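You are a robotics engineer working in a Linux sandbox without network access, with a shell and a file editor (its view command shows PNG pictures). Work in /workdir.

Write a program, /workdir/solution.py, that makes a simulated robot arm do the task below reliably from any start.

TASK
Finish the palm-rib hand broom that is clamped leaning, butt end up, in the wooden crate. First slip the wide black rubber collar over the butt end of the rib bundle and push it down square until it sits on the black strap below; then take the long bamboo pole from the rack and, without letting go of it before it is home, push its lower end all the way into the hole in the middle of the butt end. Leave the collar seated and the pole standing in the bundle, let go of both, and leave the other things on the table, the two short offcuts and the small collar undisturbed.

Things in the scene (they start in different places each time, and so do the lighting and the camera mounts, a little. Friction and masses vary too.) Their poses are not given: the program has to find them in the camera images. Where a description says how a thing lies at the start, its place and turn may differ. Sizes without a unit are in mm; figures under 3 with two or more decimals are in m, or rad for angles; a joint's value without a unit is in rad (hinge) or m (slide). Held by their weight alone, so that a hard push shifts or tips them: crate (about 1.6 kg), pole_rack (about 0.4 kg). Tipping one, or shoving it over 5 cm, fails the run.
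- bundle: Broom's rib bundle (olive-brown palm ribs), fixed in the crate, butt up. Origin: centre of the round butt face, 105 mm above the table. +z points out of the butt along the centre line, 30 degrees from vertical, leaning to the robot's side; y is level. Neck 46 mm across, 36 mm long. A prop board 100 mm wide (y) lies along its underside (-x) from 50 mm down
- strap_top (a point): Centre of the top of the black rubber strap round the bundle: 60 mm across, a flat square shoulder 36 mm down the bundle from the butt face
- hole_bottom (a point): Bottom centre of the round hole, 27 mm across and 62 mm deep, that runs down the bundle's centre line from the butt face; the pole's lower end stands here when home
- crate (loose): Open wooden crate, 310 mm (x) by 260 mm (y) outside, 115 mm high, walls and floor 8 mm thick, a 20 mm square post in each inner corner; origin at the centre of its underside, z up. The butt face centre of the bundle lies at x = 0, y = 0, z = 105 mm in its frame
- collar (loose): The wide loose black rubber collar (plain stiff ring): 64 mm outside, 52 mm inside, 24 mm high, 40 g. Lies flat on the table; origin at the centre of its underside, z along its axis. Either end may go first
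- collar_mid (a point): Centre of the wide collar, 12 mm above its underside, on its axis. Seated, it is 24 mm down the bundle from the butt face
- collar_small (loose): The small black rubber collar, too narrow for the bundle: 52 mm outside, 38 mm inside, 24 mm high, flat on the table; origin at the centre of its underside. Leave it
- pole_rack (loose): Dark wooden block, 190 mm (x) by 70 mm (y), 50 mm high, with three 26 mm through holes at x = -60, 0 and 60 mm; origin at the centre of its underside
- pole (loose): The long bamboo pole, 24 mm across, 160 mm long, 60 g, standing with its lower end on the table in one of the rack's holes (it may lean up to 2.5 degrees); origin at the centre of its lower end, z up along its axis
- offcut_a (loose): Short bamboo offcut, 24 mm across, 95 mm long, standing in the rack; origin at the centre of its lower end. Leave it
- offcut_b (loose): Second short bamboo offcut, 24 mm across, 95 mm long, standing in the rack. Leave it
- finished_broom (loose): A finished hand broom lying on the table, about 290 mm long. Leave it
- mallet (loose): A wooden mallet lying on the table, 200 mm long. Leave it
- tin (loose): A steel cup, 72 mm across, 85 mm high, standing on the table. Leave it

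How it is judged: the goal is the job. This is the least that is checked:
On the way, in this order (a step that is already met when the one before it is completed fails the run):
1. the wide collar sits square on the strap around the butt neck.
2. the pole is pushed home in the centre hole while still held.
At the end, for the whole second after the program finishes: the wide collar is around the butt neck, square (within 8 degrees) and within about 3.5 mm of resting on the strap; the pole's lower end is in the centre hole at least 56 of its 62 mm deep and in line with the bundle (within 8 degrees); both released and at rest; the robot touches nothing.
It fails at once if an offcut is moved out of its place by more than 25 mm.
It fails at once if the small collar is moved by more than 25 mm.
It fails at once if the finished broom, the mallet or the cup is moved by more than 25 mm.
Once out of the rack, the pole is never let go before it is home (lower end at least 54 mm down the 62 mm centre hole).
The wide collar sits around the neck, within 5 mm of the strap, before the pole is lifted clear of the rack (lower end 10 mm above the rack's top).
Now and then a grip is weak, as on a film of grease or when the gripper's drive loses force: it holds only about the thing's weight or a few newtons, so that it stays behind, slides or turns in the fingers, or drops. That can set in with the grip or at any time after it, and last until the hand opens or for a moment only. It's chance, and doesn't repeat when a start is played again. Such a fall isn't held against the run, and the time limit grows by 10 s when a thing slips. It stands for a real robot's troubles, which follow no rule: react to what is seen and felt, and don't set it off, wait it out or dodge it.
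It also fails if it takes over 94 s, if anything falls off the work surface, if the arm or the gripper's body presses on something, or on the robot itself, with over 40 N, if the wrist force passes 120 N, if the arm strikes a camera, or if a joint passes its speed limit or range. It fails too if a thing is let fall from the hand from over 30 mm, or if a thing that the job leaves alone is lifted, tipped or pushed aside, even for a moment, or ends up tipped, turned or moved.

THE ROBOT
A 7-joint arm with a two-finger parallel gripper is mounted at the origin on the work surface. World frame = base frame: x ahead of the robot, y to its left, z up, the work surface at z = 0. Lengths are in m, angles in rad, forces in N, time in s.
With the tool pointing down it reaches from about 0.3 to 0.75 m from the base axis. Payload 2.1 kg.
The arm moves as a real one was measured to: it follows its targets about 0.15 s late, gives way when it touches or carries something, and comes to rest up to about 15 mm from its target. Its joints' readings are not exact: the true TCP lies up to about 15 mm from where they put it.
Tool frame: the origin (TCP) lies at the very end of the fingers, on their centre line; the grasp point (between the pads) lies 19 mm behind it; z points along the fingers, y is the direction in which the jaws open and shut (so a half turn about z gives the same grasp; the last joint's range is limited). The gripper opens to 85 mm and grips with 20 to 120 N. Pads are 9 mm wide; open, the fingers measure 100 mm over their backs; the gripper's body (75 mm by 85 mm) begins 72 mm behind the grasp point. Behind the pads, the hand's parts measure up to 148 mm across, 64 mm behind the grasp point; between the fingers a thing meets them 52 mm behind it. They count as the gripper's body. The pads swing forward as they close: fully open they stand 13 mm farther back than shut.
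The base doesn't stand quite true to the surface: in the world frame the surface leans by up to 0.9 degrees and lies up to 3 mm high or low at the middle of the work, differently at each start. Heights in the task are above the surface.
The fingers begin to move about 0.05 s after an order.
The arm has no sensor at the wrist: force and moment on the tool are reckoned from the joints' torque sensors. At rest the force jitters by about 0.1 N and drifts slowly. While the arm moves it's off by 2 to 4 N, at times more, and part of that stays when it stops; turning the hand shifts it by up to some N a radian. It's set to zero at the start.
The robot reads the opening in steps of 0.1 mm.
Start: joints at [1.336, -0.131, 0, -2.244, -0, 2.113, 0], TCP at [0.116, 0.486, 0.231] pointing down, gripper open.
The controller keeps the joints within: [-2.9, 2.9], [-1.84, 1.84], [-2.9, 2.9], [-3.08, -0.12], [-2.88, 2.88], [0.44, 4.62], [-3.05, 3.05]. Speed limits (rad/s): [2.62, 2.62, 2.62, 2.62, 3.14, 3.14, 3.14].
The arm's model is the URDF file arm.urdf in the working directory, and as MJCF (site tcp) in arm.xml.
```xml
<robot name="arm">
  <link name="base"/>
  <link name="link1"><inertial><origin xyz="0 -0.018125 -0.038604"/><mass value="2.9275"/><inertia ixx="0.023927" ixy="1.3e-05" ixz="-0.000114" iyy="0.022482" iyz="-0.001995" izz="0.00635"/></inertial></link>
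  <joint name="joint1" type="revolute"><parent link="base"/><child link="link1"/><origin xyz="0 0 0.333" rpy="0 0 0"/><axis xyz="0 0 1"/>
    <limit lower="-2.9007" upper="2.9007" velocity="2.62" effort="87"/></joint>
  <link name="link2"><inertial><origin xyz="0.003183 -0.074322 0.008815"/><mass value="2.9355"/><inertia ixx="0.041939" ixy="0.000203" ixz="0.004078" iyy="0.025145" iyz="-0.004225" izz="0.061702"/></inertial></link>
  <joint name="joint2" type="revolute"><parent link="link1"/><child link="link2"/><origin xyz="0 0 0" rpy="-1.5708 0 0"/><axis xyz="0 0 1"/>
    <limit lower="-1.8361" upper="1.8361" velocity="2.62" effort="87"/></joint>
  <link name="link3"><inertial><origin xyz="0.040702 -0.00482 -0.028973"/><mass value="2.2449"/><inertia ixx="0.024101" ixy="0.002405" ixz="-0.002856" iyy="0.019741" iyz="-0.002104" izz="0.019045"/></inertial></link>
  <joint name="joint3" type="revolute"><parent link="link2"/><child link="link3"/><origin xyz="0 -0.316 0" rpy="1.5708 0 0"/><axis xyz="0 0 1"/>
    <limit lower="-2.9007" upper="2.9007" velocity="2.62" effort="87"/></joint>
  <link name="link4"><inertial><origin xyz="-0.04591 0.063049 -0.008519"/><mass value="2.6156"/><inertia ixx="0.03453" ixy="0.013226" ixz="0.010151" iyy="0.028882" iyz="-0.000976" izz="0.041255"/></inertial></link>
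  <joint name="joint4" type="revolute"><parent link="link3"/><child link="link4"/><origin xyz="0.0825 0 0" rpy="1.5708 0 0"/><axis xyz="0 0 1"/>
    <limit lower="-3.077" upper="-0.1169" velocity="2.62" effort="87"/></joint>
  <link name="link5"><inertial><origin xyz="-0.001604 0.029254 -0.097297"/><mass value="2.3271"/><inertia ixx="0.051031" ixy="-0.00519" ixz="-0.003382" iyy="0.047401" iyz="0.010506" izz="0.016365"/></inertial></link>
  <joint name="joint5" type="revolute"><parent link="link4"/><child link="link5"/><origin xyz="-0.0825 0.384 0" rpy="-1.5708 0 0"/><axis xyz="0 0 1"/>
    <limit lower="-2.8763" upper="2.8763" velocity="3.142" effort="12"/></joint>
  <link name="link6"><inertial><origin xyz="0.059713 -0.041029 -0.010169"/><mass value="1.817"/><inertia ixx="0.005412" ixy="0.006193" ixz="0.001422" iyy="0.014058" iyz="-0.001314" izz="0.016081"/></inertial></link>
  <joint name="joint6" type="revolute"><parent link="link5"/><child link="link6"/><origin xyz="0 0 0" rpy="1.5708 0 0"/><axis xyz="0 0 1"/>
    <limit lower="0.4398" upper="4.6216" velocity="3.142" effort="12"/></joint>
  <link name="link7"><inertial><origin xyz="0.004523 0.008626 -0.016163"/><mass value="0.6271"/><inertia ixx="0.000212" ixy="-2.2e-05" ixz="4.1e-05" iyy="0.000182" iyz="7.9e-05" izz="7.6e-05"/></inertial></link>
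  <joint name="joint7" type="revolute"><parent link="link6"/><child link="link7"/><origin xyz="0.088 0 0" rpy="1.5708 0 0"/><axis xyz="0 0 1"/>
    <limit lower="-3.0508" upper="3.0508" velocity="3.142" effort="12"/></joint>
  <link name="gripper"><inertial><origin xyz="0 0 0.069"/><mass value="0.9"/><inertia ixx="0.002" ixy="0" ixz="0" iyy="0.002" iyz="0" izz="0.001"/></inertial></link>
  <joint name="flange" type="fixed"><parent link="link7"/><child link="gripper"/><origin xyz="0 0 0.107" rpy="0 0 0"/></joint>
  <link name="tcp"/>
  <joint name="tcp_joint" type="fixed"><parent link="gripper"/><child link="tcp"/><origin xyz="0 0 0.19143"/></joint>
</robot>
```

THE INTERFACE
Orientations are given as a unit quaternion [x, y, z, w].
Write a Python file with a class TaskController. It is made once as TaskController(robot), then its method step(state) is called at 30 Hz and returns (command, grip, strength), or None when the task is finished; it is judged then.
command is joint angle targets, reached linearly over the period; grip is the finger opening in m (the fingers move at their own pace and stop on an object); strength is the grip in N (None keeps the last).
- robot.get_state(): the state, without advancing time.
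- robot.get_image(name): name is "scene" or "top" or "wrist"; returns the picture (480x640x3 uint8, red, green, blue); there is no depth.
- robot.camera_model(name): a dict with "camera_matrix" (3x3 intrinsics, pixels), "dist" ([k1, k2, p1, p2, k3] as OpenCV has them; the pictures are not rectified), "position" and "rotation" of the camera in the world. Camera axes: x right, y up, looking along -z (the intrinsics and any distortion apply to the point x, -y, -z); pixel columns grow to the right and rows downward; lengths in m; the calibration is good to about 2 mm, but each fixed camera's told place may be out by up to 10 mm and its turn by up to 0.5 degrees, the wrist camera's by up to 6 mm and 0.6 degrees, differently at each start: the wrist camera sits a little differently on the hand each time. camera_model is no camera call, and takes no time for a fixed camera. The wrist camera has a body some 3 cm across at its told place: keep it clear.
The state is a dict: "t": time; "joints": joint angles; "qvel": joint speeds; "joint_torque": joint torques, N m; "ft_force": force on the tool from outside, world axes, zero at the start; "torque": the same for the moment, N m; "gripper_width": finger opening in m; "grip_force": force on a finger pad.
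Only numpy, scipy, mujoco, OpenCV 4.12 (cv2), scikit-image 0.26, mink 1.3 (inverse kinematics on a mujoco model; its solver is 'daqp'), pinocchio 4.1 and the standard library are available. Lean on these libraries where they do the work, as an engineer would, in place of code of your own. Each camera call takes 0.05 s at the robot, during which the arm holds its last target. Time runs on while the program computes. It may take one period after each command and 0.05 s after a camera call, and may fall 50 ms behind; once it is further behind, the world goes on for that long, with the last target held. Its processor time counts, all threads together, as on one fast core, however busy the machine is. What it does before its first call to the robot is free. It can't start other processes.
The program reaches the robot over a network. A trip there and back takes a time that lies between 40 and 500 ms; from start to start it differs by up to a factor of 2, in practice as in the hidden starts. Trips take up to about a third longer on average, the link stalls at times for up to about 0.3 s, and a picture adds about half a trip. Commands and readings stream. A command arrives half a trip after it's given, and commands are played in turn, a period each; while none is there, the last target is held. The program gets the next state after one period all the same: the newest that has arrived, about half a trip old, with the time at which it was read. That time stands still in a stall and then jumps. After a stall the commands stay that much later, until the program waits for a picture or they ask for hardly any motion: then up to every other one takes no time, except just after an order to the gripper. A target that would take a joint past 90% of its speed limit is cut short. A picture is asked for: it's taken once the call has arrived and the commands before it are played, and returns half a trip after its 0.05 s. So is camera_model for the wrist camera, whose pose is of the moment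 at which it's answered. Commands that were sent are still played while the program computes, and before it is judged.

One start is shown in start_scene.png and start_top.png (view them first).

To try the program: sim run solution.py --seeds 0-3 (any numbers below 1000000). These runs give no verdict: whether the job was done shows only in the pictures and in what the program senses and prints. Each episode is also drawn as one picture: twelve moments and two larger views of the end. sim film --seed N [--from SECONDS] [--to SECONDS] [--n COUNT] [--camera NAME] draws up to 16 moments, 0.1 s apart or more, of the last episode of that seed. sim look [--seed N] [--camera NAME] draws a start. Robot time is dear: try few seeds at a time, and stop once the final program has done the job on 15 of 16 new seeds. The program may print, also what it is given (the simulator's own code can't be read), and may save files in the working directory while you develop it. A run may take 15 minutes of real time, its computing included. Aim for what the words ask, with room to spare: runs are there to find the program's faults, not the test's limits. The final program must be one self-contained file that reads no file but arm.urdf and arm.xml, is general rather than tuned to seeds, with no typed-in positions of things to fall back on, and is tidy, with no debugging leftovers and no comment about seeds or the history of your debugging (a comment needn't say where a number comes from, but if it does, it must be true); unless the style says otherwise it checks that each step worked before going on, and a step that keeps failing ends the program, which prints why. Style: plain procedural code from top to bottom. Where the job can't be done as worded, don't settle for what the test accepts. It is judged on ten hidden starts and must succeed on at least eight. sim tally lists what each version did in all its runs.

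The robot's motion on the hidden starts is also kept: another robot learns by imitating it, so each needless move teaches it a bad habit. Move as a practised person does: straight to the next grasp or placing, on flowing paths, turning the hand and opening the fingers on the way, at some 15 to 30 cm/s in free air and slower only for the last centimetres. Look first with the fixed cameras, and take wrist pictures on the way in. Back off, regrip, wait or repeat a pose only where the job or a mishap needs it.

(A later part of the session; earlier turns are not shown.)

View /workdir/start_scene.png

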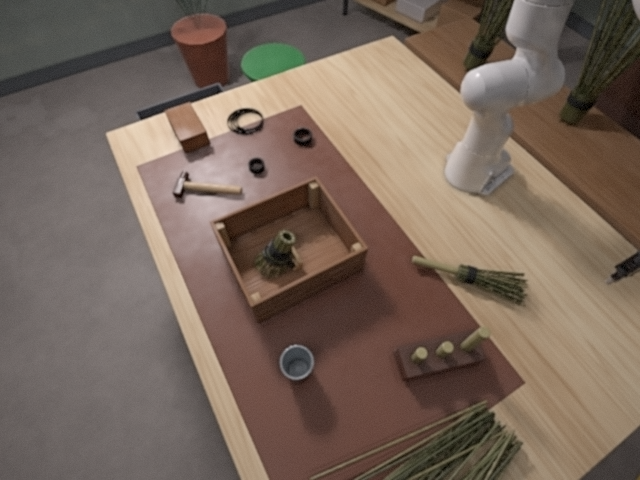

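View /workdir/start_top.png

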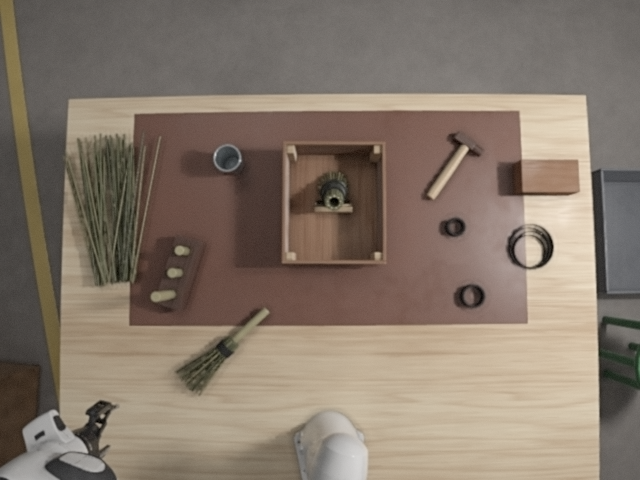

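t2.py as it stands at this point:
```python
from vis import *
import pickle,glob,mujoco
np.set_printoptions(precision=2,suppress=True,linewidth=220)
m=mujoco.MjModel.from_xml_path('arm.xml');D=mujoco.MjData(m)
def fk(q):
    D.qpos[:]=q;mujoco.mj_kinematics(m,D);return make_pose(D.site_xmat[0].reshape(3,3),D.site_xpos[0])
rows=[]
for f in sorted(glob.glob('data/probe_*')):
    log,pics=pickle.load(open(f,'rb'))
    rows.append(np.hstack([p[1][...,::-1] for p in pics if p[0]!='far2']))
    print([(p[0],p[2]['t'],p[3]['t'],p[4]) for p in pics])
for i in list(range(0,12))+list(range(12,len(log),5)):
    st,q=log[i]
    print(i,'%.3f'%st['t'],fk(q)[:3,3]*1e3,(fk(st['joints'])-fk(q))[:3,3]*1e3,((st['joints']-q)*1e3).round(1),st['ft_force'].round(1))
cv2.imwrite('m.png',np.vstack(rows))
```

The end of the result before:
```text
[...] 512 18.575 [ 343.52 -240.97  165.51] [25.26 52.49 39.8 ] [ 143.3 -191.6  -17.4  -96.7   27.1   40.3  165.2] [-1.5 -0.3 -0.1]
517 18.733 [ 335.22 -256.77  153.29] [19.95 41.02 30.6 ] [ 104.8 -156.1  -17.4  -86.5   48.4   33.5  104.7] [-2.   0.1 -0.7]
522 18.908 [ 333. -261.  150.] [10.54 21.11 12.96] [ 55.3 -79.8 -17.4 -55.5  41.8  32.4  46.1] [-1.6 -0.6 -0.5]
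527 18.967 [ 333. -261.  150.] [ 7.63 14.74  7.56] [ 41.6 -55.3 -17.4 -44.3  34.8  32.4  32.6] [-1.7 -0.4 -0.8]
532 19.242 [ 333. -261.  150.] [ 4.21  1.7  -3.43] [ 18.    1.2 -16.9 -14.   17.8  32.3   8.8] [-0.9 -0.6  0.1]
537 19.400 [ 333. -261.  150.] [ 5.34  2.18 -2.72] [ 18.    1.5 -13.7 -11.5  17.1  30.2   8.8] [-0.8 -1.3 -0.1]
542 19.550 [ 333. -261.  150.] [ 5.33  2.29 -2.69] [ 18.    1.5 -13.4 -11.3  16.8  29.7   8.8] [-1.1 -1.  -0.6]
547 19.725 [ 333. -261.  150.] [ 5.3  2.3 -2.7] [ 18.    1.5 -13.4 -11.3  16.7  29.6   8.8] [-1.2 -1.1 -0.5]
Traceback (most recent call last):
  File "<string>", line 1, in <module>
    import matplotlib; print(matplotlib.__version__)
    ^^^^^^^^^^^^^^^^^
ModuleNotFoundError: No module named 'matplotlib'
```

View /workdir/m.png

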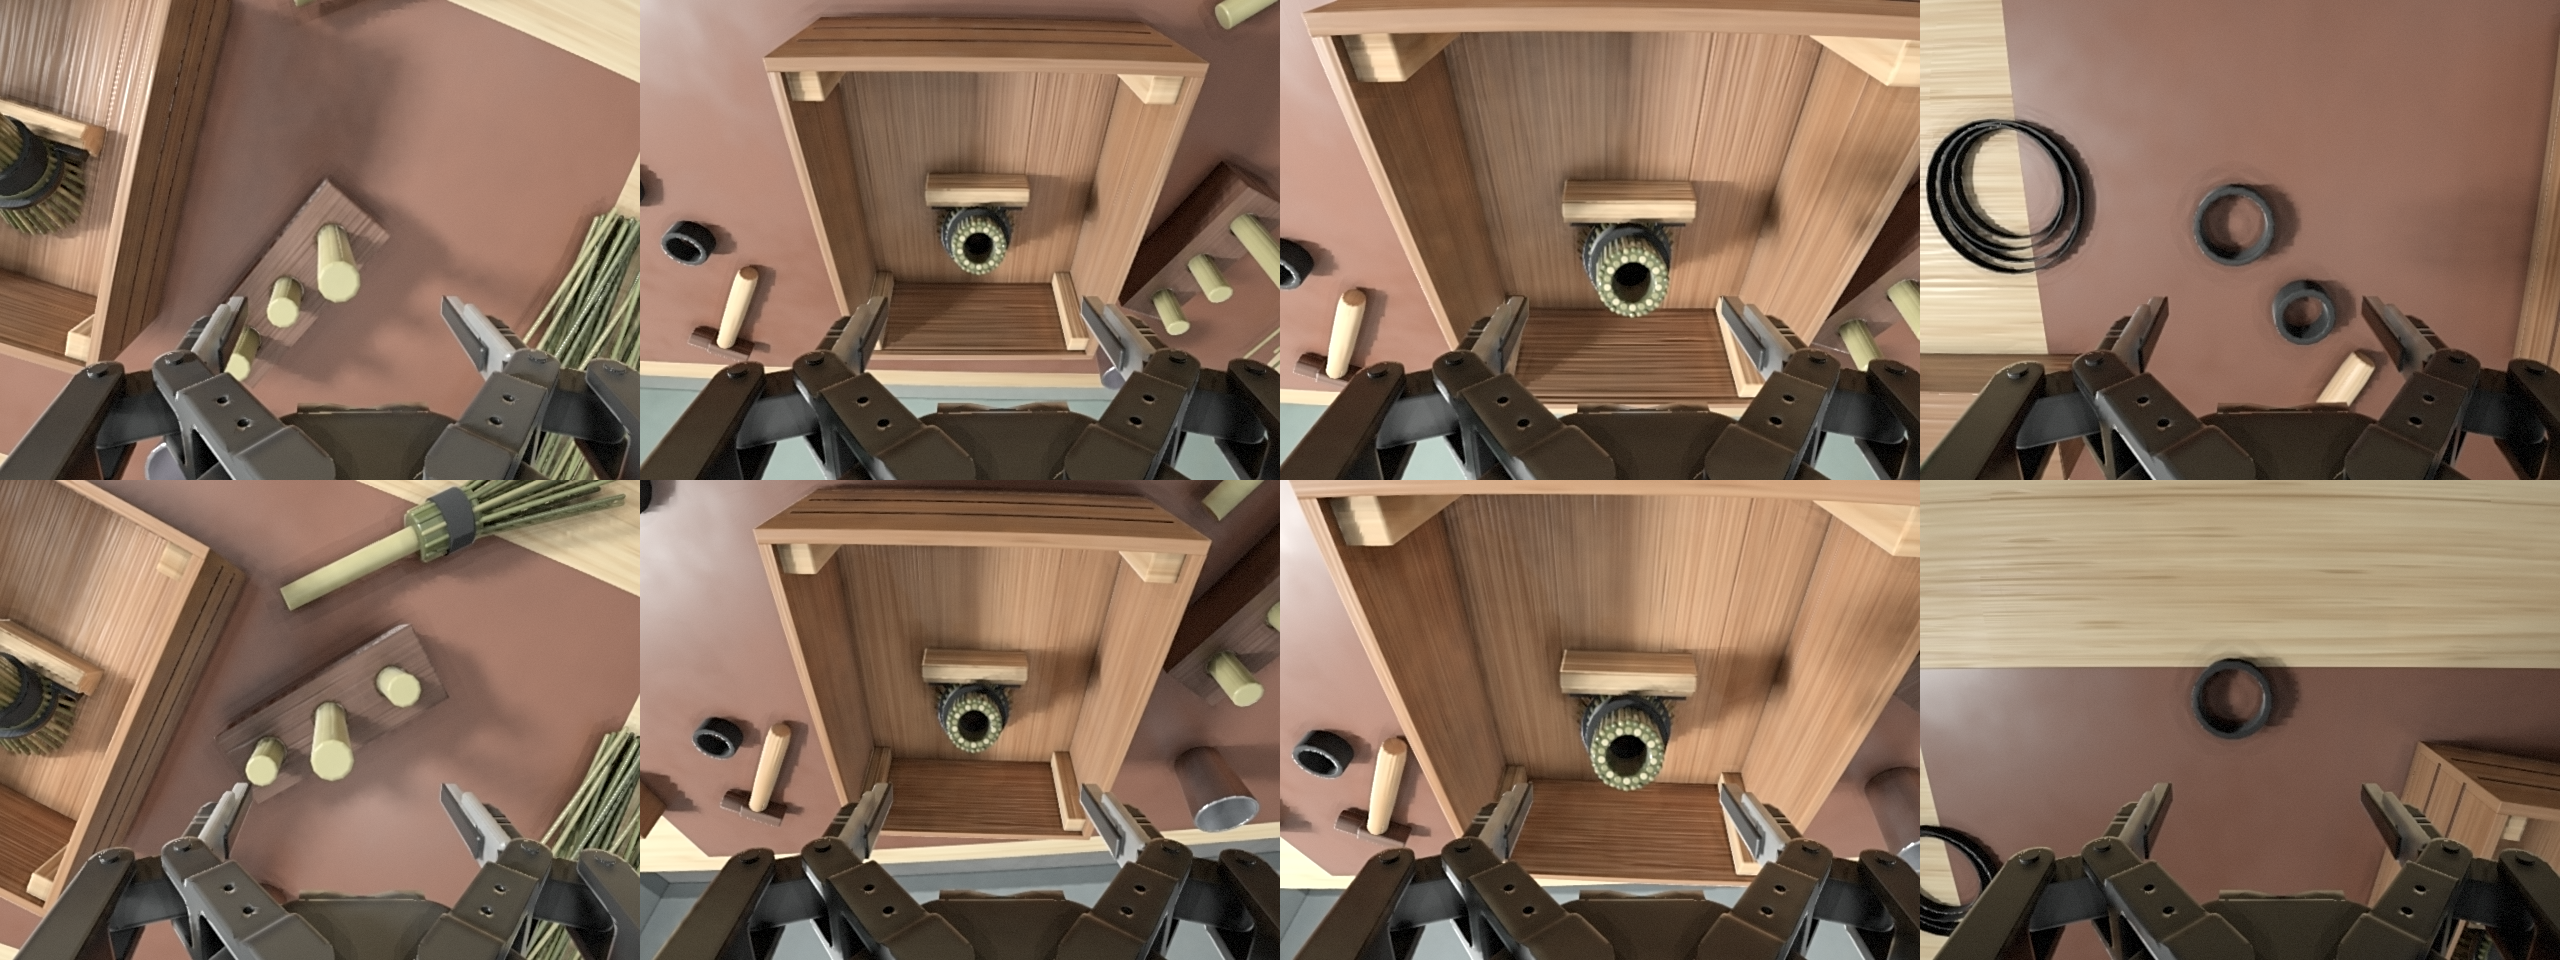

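```bash
cd /workdir; cat > t3.py <<'E'
import numpy as np,pickle,glob,mujoco
from scipy.optimize import least_squares
from scipy.signal import savgol_filter
from scipy.ndimage import median_filter
np.set_printoptions(precision=2,suppress=True,linewidth=220)
m=mujoco.MjModel.from_xml_path('arm.xml');D=mujoco.MjData(m)
Kq=np.array([40,30,50,25,35,25,10.]);Dq=np.array([4,6,5,5,3,2,1.])
for f in sorted(glob.glob('data/probe_*')):
    log,pics=pickle.load(open(f,'rb'))
    t=np.array([s['t'] for s,_ in log]);q=np.array([s['joints'] for s,_ in log]);v=np.array([s['qvel'] for s,_ in log]);c=np.array([x for _,x in log])
    a=savgol_filter(v,5,2,deriv=1,delta=1/30,axis=0)
    J=[];Ma=[]
    for i in range(len(t)):
        D.qpos[:]=q[i];mujoco.mj_forward(m,D);j=np.zeros((6,7));mujoco.mj_jacBody(m,D,j[:3],j[3:],m.body('gripper').id);J.append(j)
        o=np.zeros(7);mujoco.mj_mulM(m,D,o,a[i].copy());Ma.append(o)
    J=np.array(J);Ma=np.array(Ma);n=np.arange(len(t))
    ok=(abs(v)>0.012)&(abs(v).max(1,keepdims=True)<0.35)
    def tau(p):
        e=np.array([np.interp(n-p[0],n,c[:,k]) for k in range(7)]).T-q
        Kx=np.repeat(p[1:3],3);Dx=np.repeat(p[3:5],3)
        return Kq*e-p[5]*Dq*v+np.einsum('nij,ni->nj',J,Kx*np.einsum('nij,nj->ni',J,e)-Dx*np.einsum('nij,nj->ni',J,v))-Ma
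    def res(p): return (tau(p)-p[6:13]*np.sign(v)-p[13:20])[ok]
    r=least_squares(res,np.r_[4,400,15,37,2,1,np.ones(7)*.5,np.zeros(7)],loss='soft_l1',f_scale=.05,x_scale='jac')
    print(r.x[:6],r.x[6:13],r.x[13:],np.median(abs(r.fun)))
    T=tau(r.x)
    for p in pics: print(p[0],T[p[4]-1])
for i in range(290,470,4): print(i,T[i],(v[i]*1e3).round())
E
python3 t3.py
```

```text
[  7.73 648.07  10.37  39.22   1.16   1.16] [0.88 1.33 0.   0.54 0.93 0.86 0.33] [-0.06 -1.17  0.7   0.43  0.06  0.3   0.02] 0.04251730571574314
pole [-0.62 -0.44  0.78  0.97  0.09  0.16  0.3 ]
far [-0.63 -1.84  0.61 -0.15  0.96  1.09 -0.29]
near [ 0.83 -0.02  0.54  0.98  0.96  1.12 -0.3 ]
far2 [-0.9  -1.99 -0.25 -0.04 -0.86 -0.44  0.26]
collar [-0.96 -0.24  0.13  0.87 -0.83 -0.74 -0.21]
[  5.62 598.84  11.12  32.02   1.65   1.33] [0.9  1.14 0.52 0.48 0.95 0.77 0.35] [-0.08 -1.15  0.09  0.38  0.    0.36  0.03] 0.040000716852655105
pole [-0.76 -0.4   0.71  0.86  0.08  0.4   0.31]
far [-0.8  -2.11  0.61 -0.22 -0.88  1.11  0.39]
near [-1.    0.02 -0.09  0.97 -0.95  1.14  0.39]
far2 [ 0.72 -2.04  0.33  0.02  0.94 -0.41 -0.3 ]
collar [-1.02 -0.78  0.39  1.03 -0.84 -0.7  -0.27]
290 [ 0.06 -2.31  0.55 -0.17 -0.9   1.07  0.38] [ 1. -1.  0. -0.  1.  2. -0.]
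294 [ 0.04 -2.27  0.53 -0.21 -0.9   1.07  0.39] [ 1.  1. -1.  2.  1. -0. -1.]
298 [ 0.06 -2.24  0.55 -0.2  -0.91  1.08  0.38] [-1. -0. -2.  2. -0. -0.  1.]
302 [-0.06 -1.96  0.46 -0.15 -0.9   1.16  0.39] [ -1.   2.   1.  -6. -11.   1.   9.]
306 [-0.26 -1.37  0.35 -0.15 -0.91  1.15  0.39] [  1.  -2.   0. -16. -20.  23.  18.]
310 [-0.53 -0.55  0.18 -0.18 -0.92  1.16  0.39] [  2.   1.   1. -22. -29.  36.  28.]
314 [-0.84  0.08  0.03 -0.12 -0.94  1.2   0.38] [ -0.   5.  -2. -28. -41.  50.  39.]
318 [-0.93 -0.16 -0.07 -0.12 -0.93  1.17  0.38] [-15.  73.   2.  -7. -55.  89.  47.]
322 [-0.96 -0.14 -0.11  0.11 -0.96  1.18  0.39] [-31. 125.   1.  -0. -70. 124.  53.]
326 [-0.99 -0.09 -0.14  0.44 -0.94  1.13  0.4 ] [-34. 145.   1.   1. -88. 147.  62.]
330 [-1.    0.04 -0.16  0.8  -1.01  1.13  0.4 ] [-39. 147.   1.   0. -98. 153.  74.]
334 [-0.97 -0.06 -0.13  0.96 -0.97  1.11  0.39] [ -42.  152.    0.   17. -116.  146.   88.]
338 [-0.99 -0.04 -0.13  0.88 -0.99  1.12  0.39] [ -42.  167.   -1.   35. -132.  133.  103.]
342 [-0.97 -0.08 -0.12  0.89 -1.    1.13  0.39] [ -47.  180.   -0.   45. -149.  133.  116.]
346 [-0.95 -0.19 -0.12  0.9  -0.95  1.11  0.38] [ -51.  185.    0.   51. -168.  133.  134.]
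350 [-1.02  0.08 -0.17  0.82 -1.05  1.12  0.41] [ -52.  183.    3.   56. -183.  126.  144.]
354 [-0.99 -0.06 -0.12  0.85 -1.    1.13  0.4 ] [ -53.  177.   -3.   59. -198.  115.  155.]
358 [-1.02 -0.03 -0.16  0.87 -1.    1.13  0.4 ] [ -53.  169.    1.   60. -208.  105.  167.]
362 [-0.99 -0.02 -0.12  0.81 -1.02  1.12  0.38] [ -51.  160.   -0.   65. -210.   94.  174.]
366 [-1.03 -0.03 -0.17  0.92 -1.    1.13  0.39] [ -48.  146.    1.   58. -208.   84.  171.]
370 [-0.99 -0.03 -0.13  0.85 -0.94  1.1   0.38] [ -44.  126.   -1.   57. -196.   74.  161.]
374 [-0.96 -0.   -0.1   0.84 -0.95  1.11  0.36] [ -38.  107.   -1.   53. -173.   57.  147.]
378 [-1.01  0.08 -0.11  0.84 -1.    1.11  0.39] [ -29.   89.   -1.   47. -145.   46.  121.]
382 [-0.97  0.08 -0.08  0.88 -0.95  1.13  0.37] [ -20.   61.   -0.   33. -101.   29.   87.]
386 [-0.96  0.06 -0.08  0.92 -0.93  1.13  0.37] [-11.  32.  -1.  19. -47.  14.  40.]
390 [-0.94  0.12 -0.02  0.92 -0.98  1.14  0.38] [ 1.  3. -3.  4. -5.  1.  7.]
394 [-0.88  0.02  0.01  0.94 -0.98  1.15  0.37] [-2. -0. -0.  2.  0. -1.  3.]
398 [-0.96 -0.01 -0.07  0.94 -0.98  1.14  0.38] [-1.  1. -0. -1.  3.  0.  2.]
402 [-0.95  0.   -0.04  0.97 -0.96  1.15  0.38] [-1.  0. -1. -1. -1. -0.  1.]
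406 [-0.9   0.05 -0.01  0.92 -0.96  1.13  0.38] [-1. -3. -1. -1. -1.  1.  0.]
410 [-0.93 -0.04 -0.05  0.99 -0.93  1.15  0.39] [ 0.  1.  1. -2. -4. -1. -0.]
414 [-0.75 -0.76 -0.06  0.97 -0.29  1.1   0.23] [0. 1. 5. 1. 1. 3. 0.]
418 [-0.06 -2.35  0.27  0.91  1.01  1.02 -0.13] [ 0. -1. -0.  9.  8. -1. -0.]
422 [ 0.81 -2.26  0.52 -0.09  1.01  0.45 -0.35] [   1.  -77.   17.   -1.  255.    1. -190.]
426 [ 0.84 -2.6   0.43 -0.07  1.1  -0.38 -0.32] [  61. -195.   13.  -57.  398.   -1. -323.]
430 [ 0.83 -2.04  0.46  0.02  0.92 -0.44 -0.29] [ 101. -321.    8. -116.  405. -178. -318.]
434 [ 0.94 -2.2   0.51  0.13  1.   -0.41 -0.31] [ 103. -378.    3. -112.  357. -267. -279.]
438 [ 0.85 -1.94  0.48  0.03  0.9  -0.38 -0.29] [  95. -383.    1.  -93.  288. -294. -223.]
442 [ 0.88 -1.95  0.51 -0.01  0.91 -0.39 -0.29] [  78. -345.   -1.  -71.  220. -277. -169.]
446 [ 0.81 -2.1   0.43  0.09  0.91 -0.37 -0.28] [  62. -283.    1.  -55.  162. -238. -126.]
450 [ 0.86 -2.27  0.46  0.11  0.94 -0.36 -0.3 ] [  44. -219.   -0.  -39.  109. -189.  -84.]
454 [ 0.81 -2.23  0.42  0.01  0.91 -0.37 -0.3 ] [  22. -127.   -0.  -29.   56. -107.  -42.]
458 [ 0.76 -2.49  0.36  0.07  0.95 -0.42 -0.3 ] [  6. -31.   0. -21.  12. -16. -10.]
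462 [ 0.73 -2.    0.33  0.02  0.94 -0.41 -0.3 ] [-0. -1. -0. -9.  4.  1. -2.]
466 [ 0.73 -2.03  0.34  0.01  0.94 -0.42 -0.3 ] [ 1. -0. -1. -1.  2.  1. -2.]
```

```bash
cd /workdir; python3 -c "
import pickle,cv2,numpy as np,glob
R=[]
for f in sorted(glob.glob('data/probe_*')):
    p=pickle.load(open(f,'rb'))[1]
    R.append(np.hstack([cv2.resize(p[k][1][y:y+160,x:x+160,::-1],None,fx=4.4,fy=4.4,interpolation=cv2.INTER_CUBIC) for k,x,y in((2,270,165),(0,250,180),(4,240,145))]))
cv2.imwrite('m.png',np.vstack(R))"
cat > t4.py <<'E'
import numpy as np,pickle,glob,mujoco
from scipy.optimize import least_squares
from scipy.signal import savgol_filter
np.set_printoptions(precision=2,suppress=True,linewidth=220)
m=mujoco.MjModel.from_xml_path('arm.xml');D=mujoco.MjData(m)
Kq=np.array([40,30,50,25,35,25,10.]);Dq=np.array([4,6,5,5,3,2,1.])
S=[]
for f in sorted(glob.glob('data/probe_*')):
    log,pics=pickle.load(open(f,'rb'))
    b=[1]+[p[4] for p in pics]
    for lo,hi in zip(b,b[1:]):
        L=log[lo:hi]
        t=np.array([s['t'] for s,_ in L]);q=np.array([s['joints'] for s,_ in L]);v=np.array([s['qvel'] for s,_ in L]);c=np.array([x for _,x in L])
        a=savgol_filter(v,5,2,deriv=1,delta=1/30,axis=0)
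        J=[];Ma=[]
        for i in range(len(t)):
            D.qpos[:]=q[i];mujoco.mj_forward(m,D);j=np.zeros((6,7));mujoco.mj_jacBody(m,D,j[:3],j[3:],m.body('gripper').id);J.append(j)
            o=np.zeros(7);mujoco.mj_mulM(m,D,o,a[i].copy());Ma.append(o)
        S.append((t,q,v,c,np.array(J),np.array(Ma),np.array([s['joint_torque'] for s,_ in L])))
def res(p,mode):
    o=[]
    for k,(t,q,v,c,J,Ma,jt) in enumerate(S):
        n=np.arange(len(t))
        e=np.array([np.interp((t-t[0])*30-p[36+k],n,c[:,j]) for j in range(7)]).T-q
        Kx=np.repeat(p[0:2],3);Dx=np.repeat(p[2:4],3)
        T=Kq*e-p[4:11]*v+np.einsum('nij,ni->nj',J,Kx*np.einsum('nij,nj->ni',J,e)-Dx*np.einsum('nij,nj->ni',J,v))-Ma
        ok=(abs(v)>0.012)&(abs(v).max(1,keepdims=True)<0.5)
        o.append((T-(p[11:18]+p[25:32]*abs(jt)/100)*np.sign(v)-p[18:25]-J[:,2]*p[32])[ok])
    return np.r_[np.hstack(o),p[25:36]*mode]
for mode in(100,.1):
    r=least_squares(res,np.r_[600,12,37,2,Dq,np.ones(7)*.5,np.zeros(18),np.ones(10)*6],loss='cauchy',f_scale=.05,x_scale='jac',args=(mode,))
    print(*np.split(r.x,[4,11,18,25,32,36]),np.median(abs(r.fun)),sep='\n')
E
python3 t4.py
```

View /workdir/m.png

```text
[711.4   14.18  29.86   1.71]
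[5.79 6.9  5.29 5.   3.43 2.1  1.16]
[0.93 1.32 0.21 0.61 0.93 0.83 0.36]
[-0.07 -1.3   0.48  0.52  0.01  0.4   0.05]
[-0.  0.  0. -0. -0.  0.  0.]
[-0.  0.  0.  0.]
[ 8.72 18.01 16.78 19.92 16.18  6.45 11.58 12.15 12.29 16.61]
0.024395992508060654
[716.94  14.    33.5    1.76]
[5.71 6.76 4.68 5.29 3.57 2.16 1.19]
[0.93 1.   0.16 1.   0.94 0.82 0.36]
[-0.06 -1.28  0.5   0.48  0.03  0.38  0.05]
[-0.05  1.87  3.51 -1.79 -3.37  0.2   0.03]
[0.13 0.   0.   0.  ]
[ 8.06 17.92 16.97 19.85 16.13  6.33 11.36 12.19 12.18 16.57]
0.021577421581900794
```

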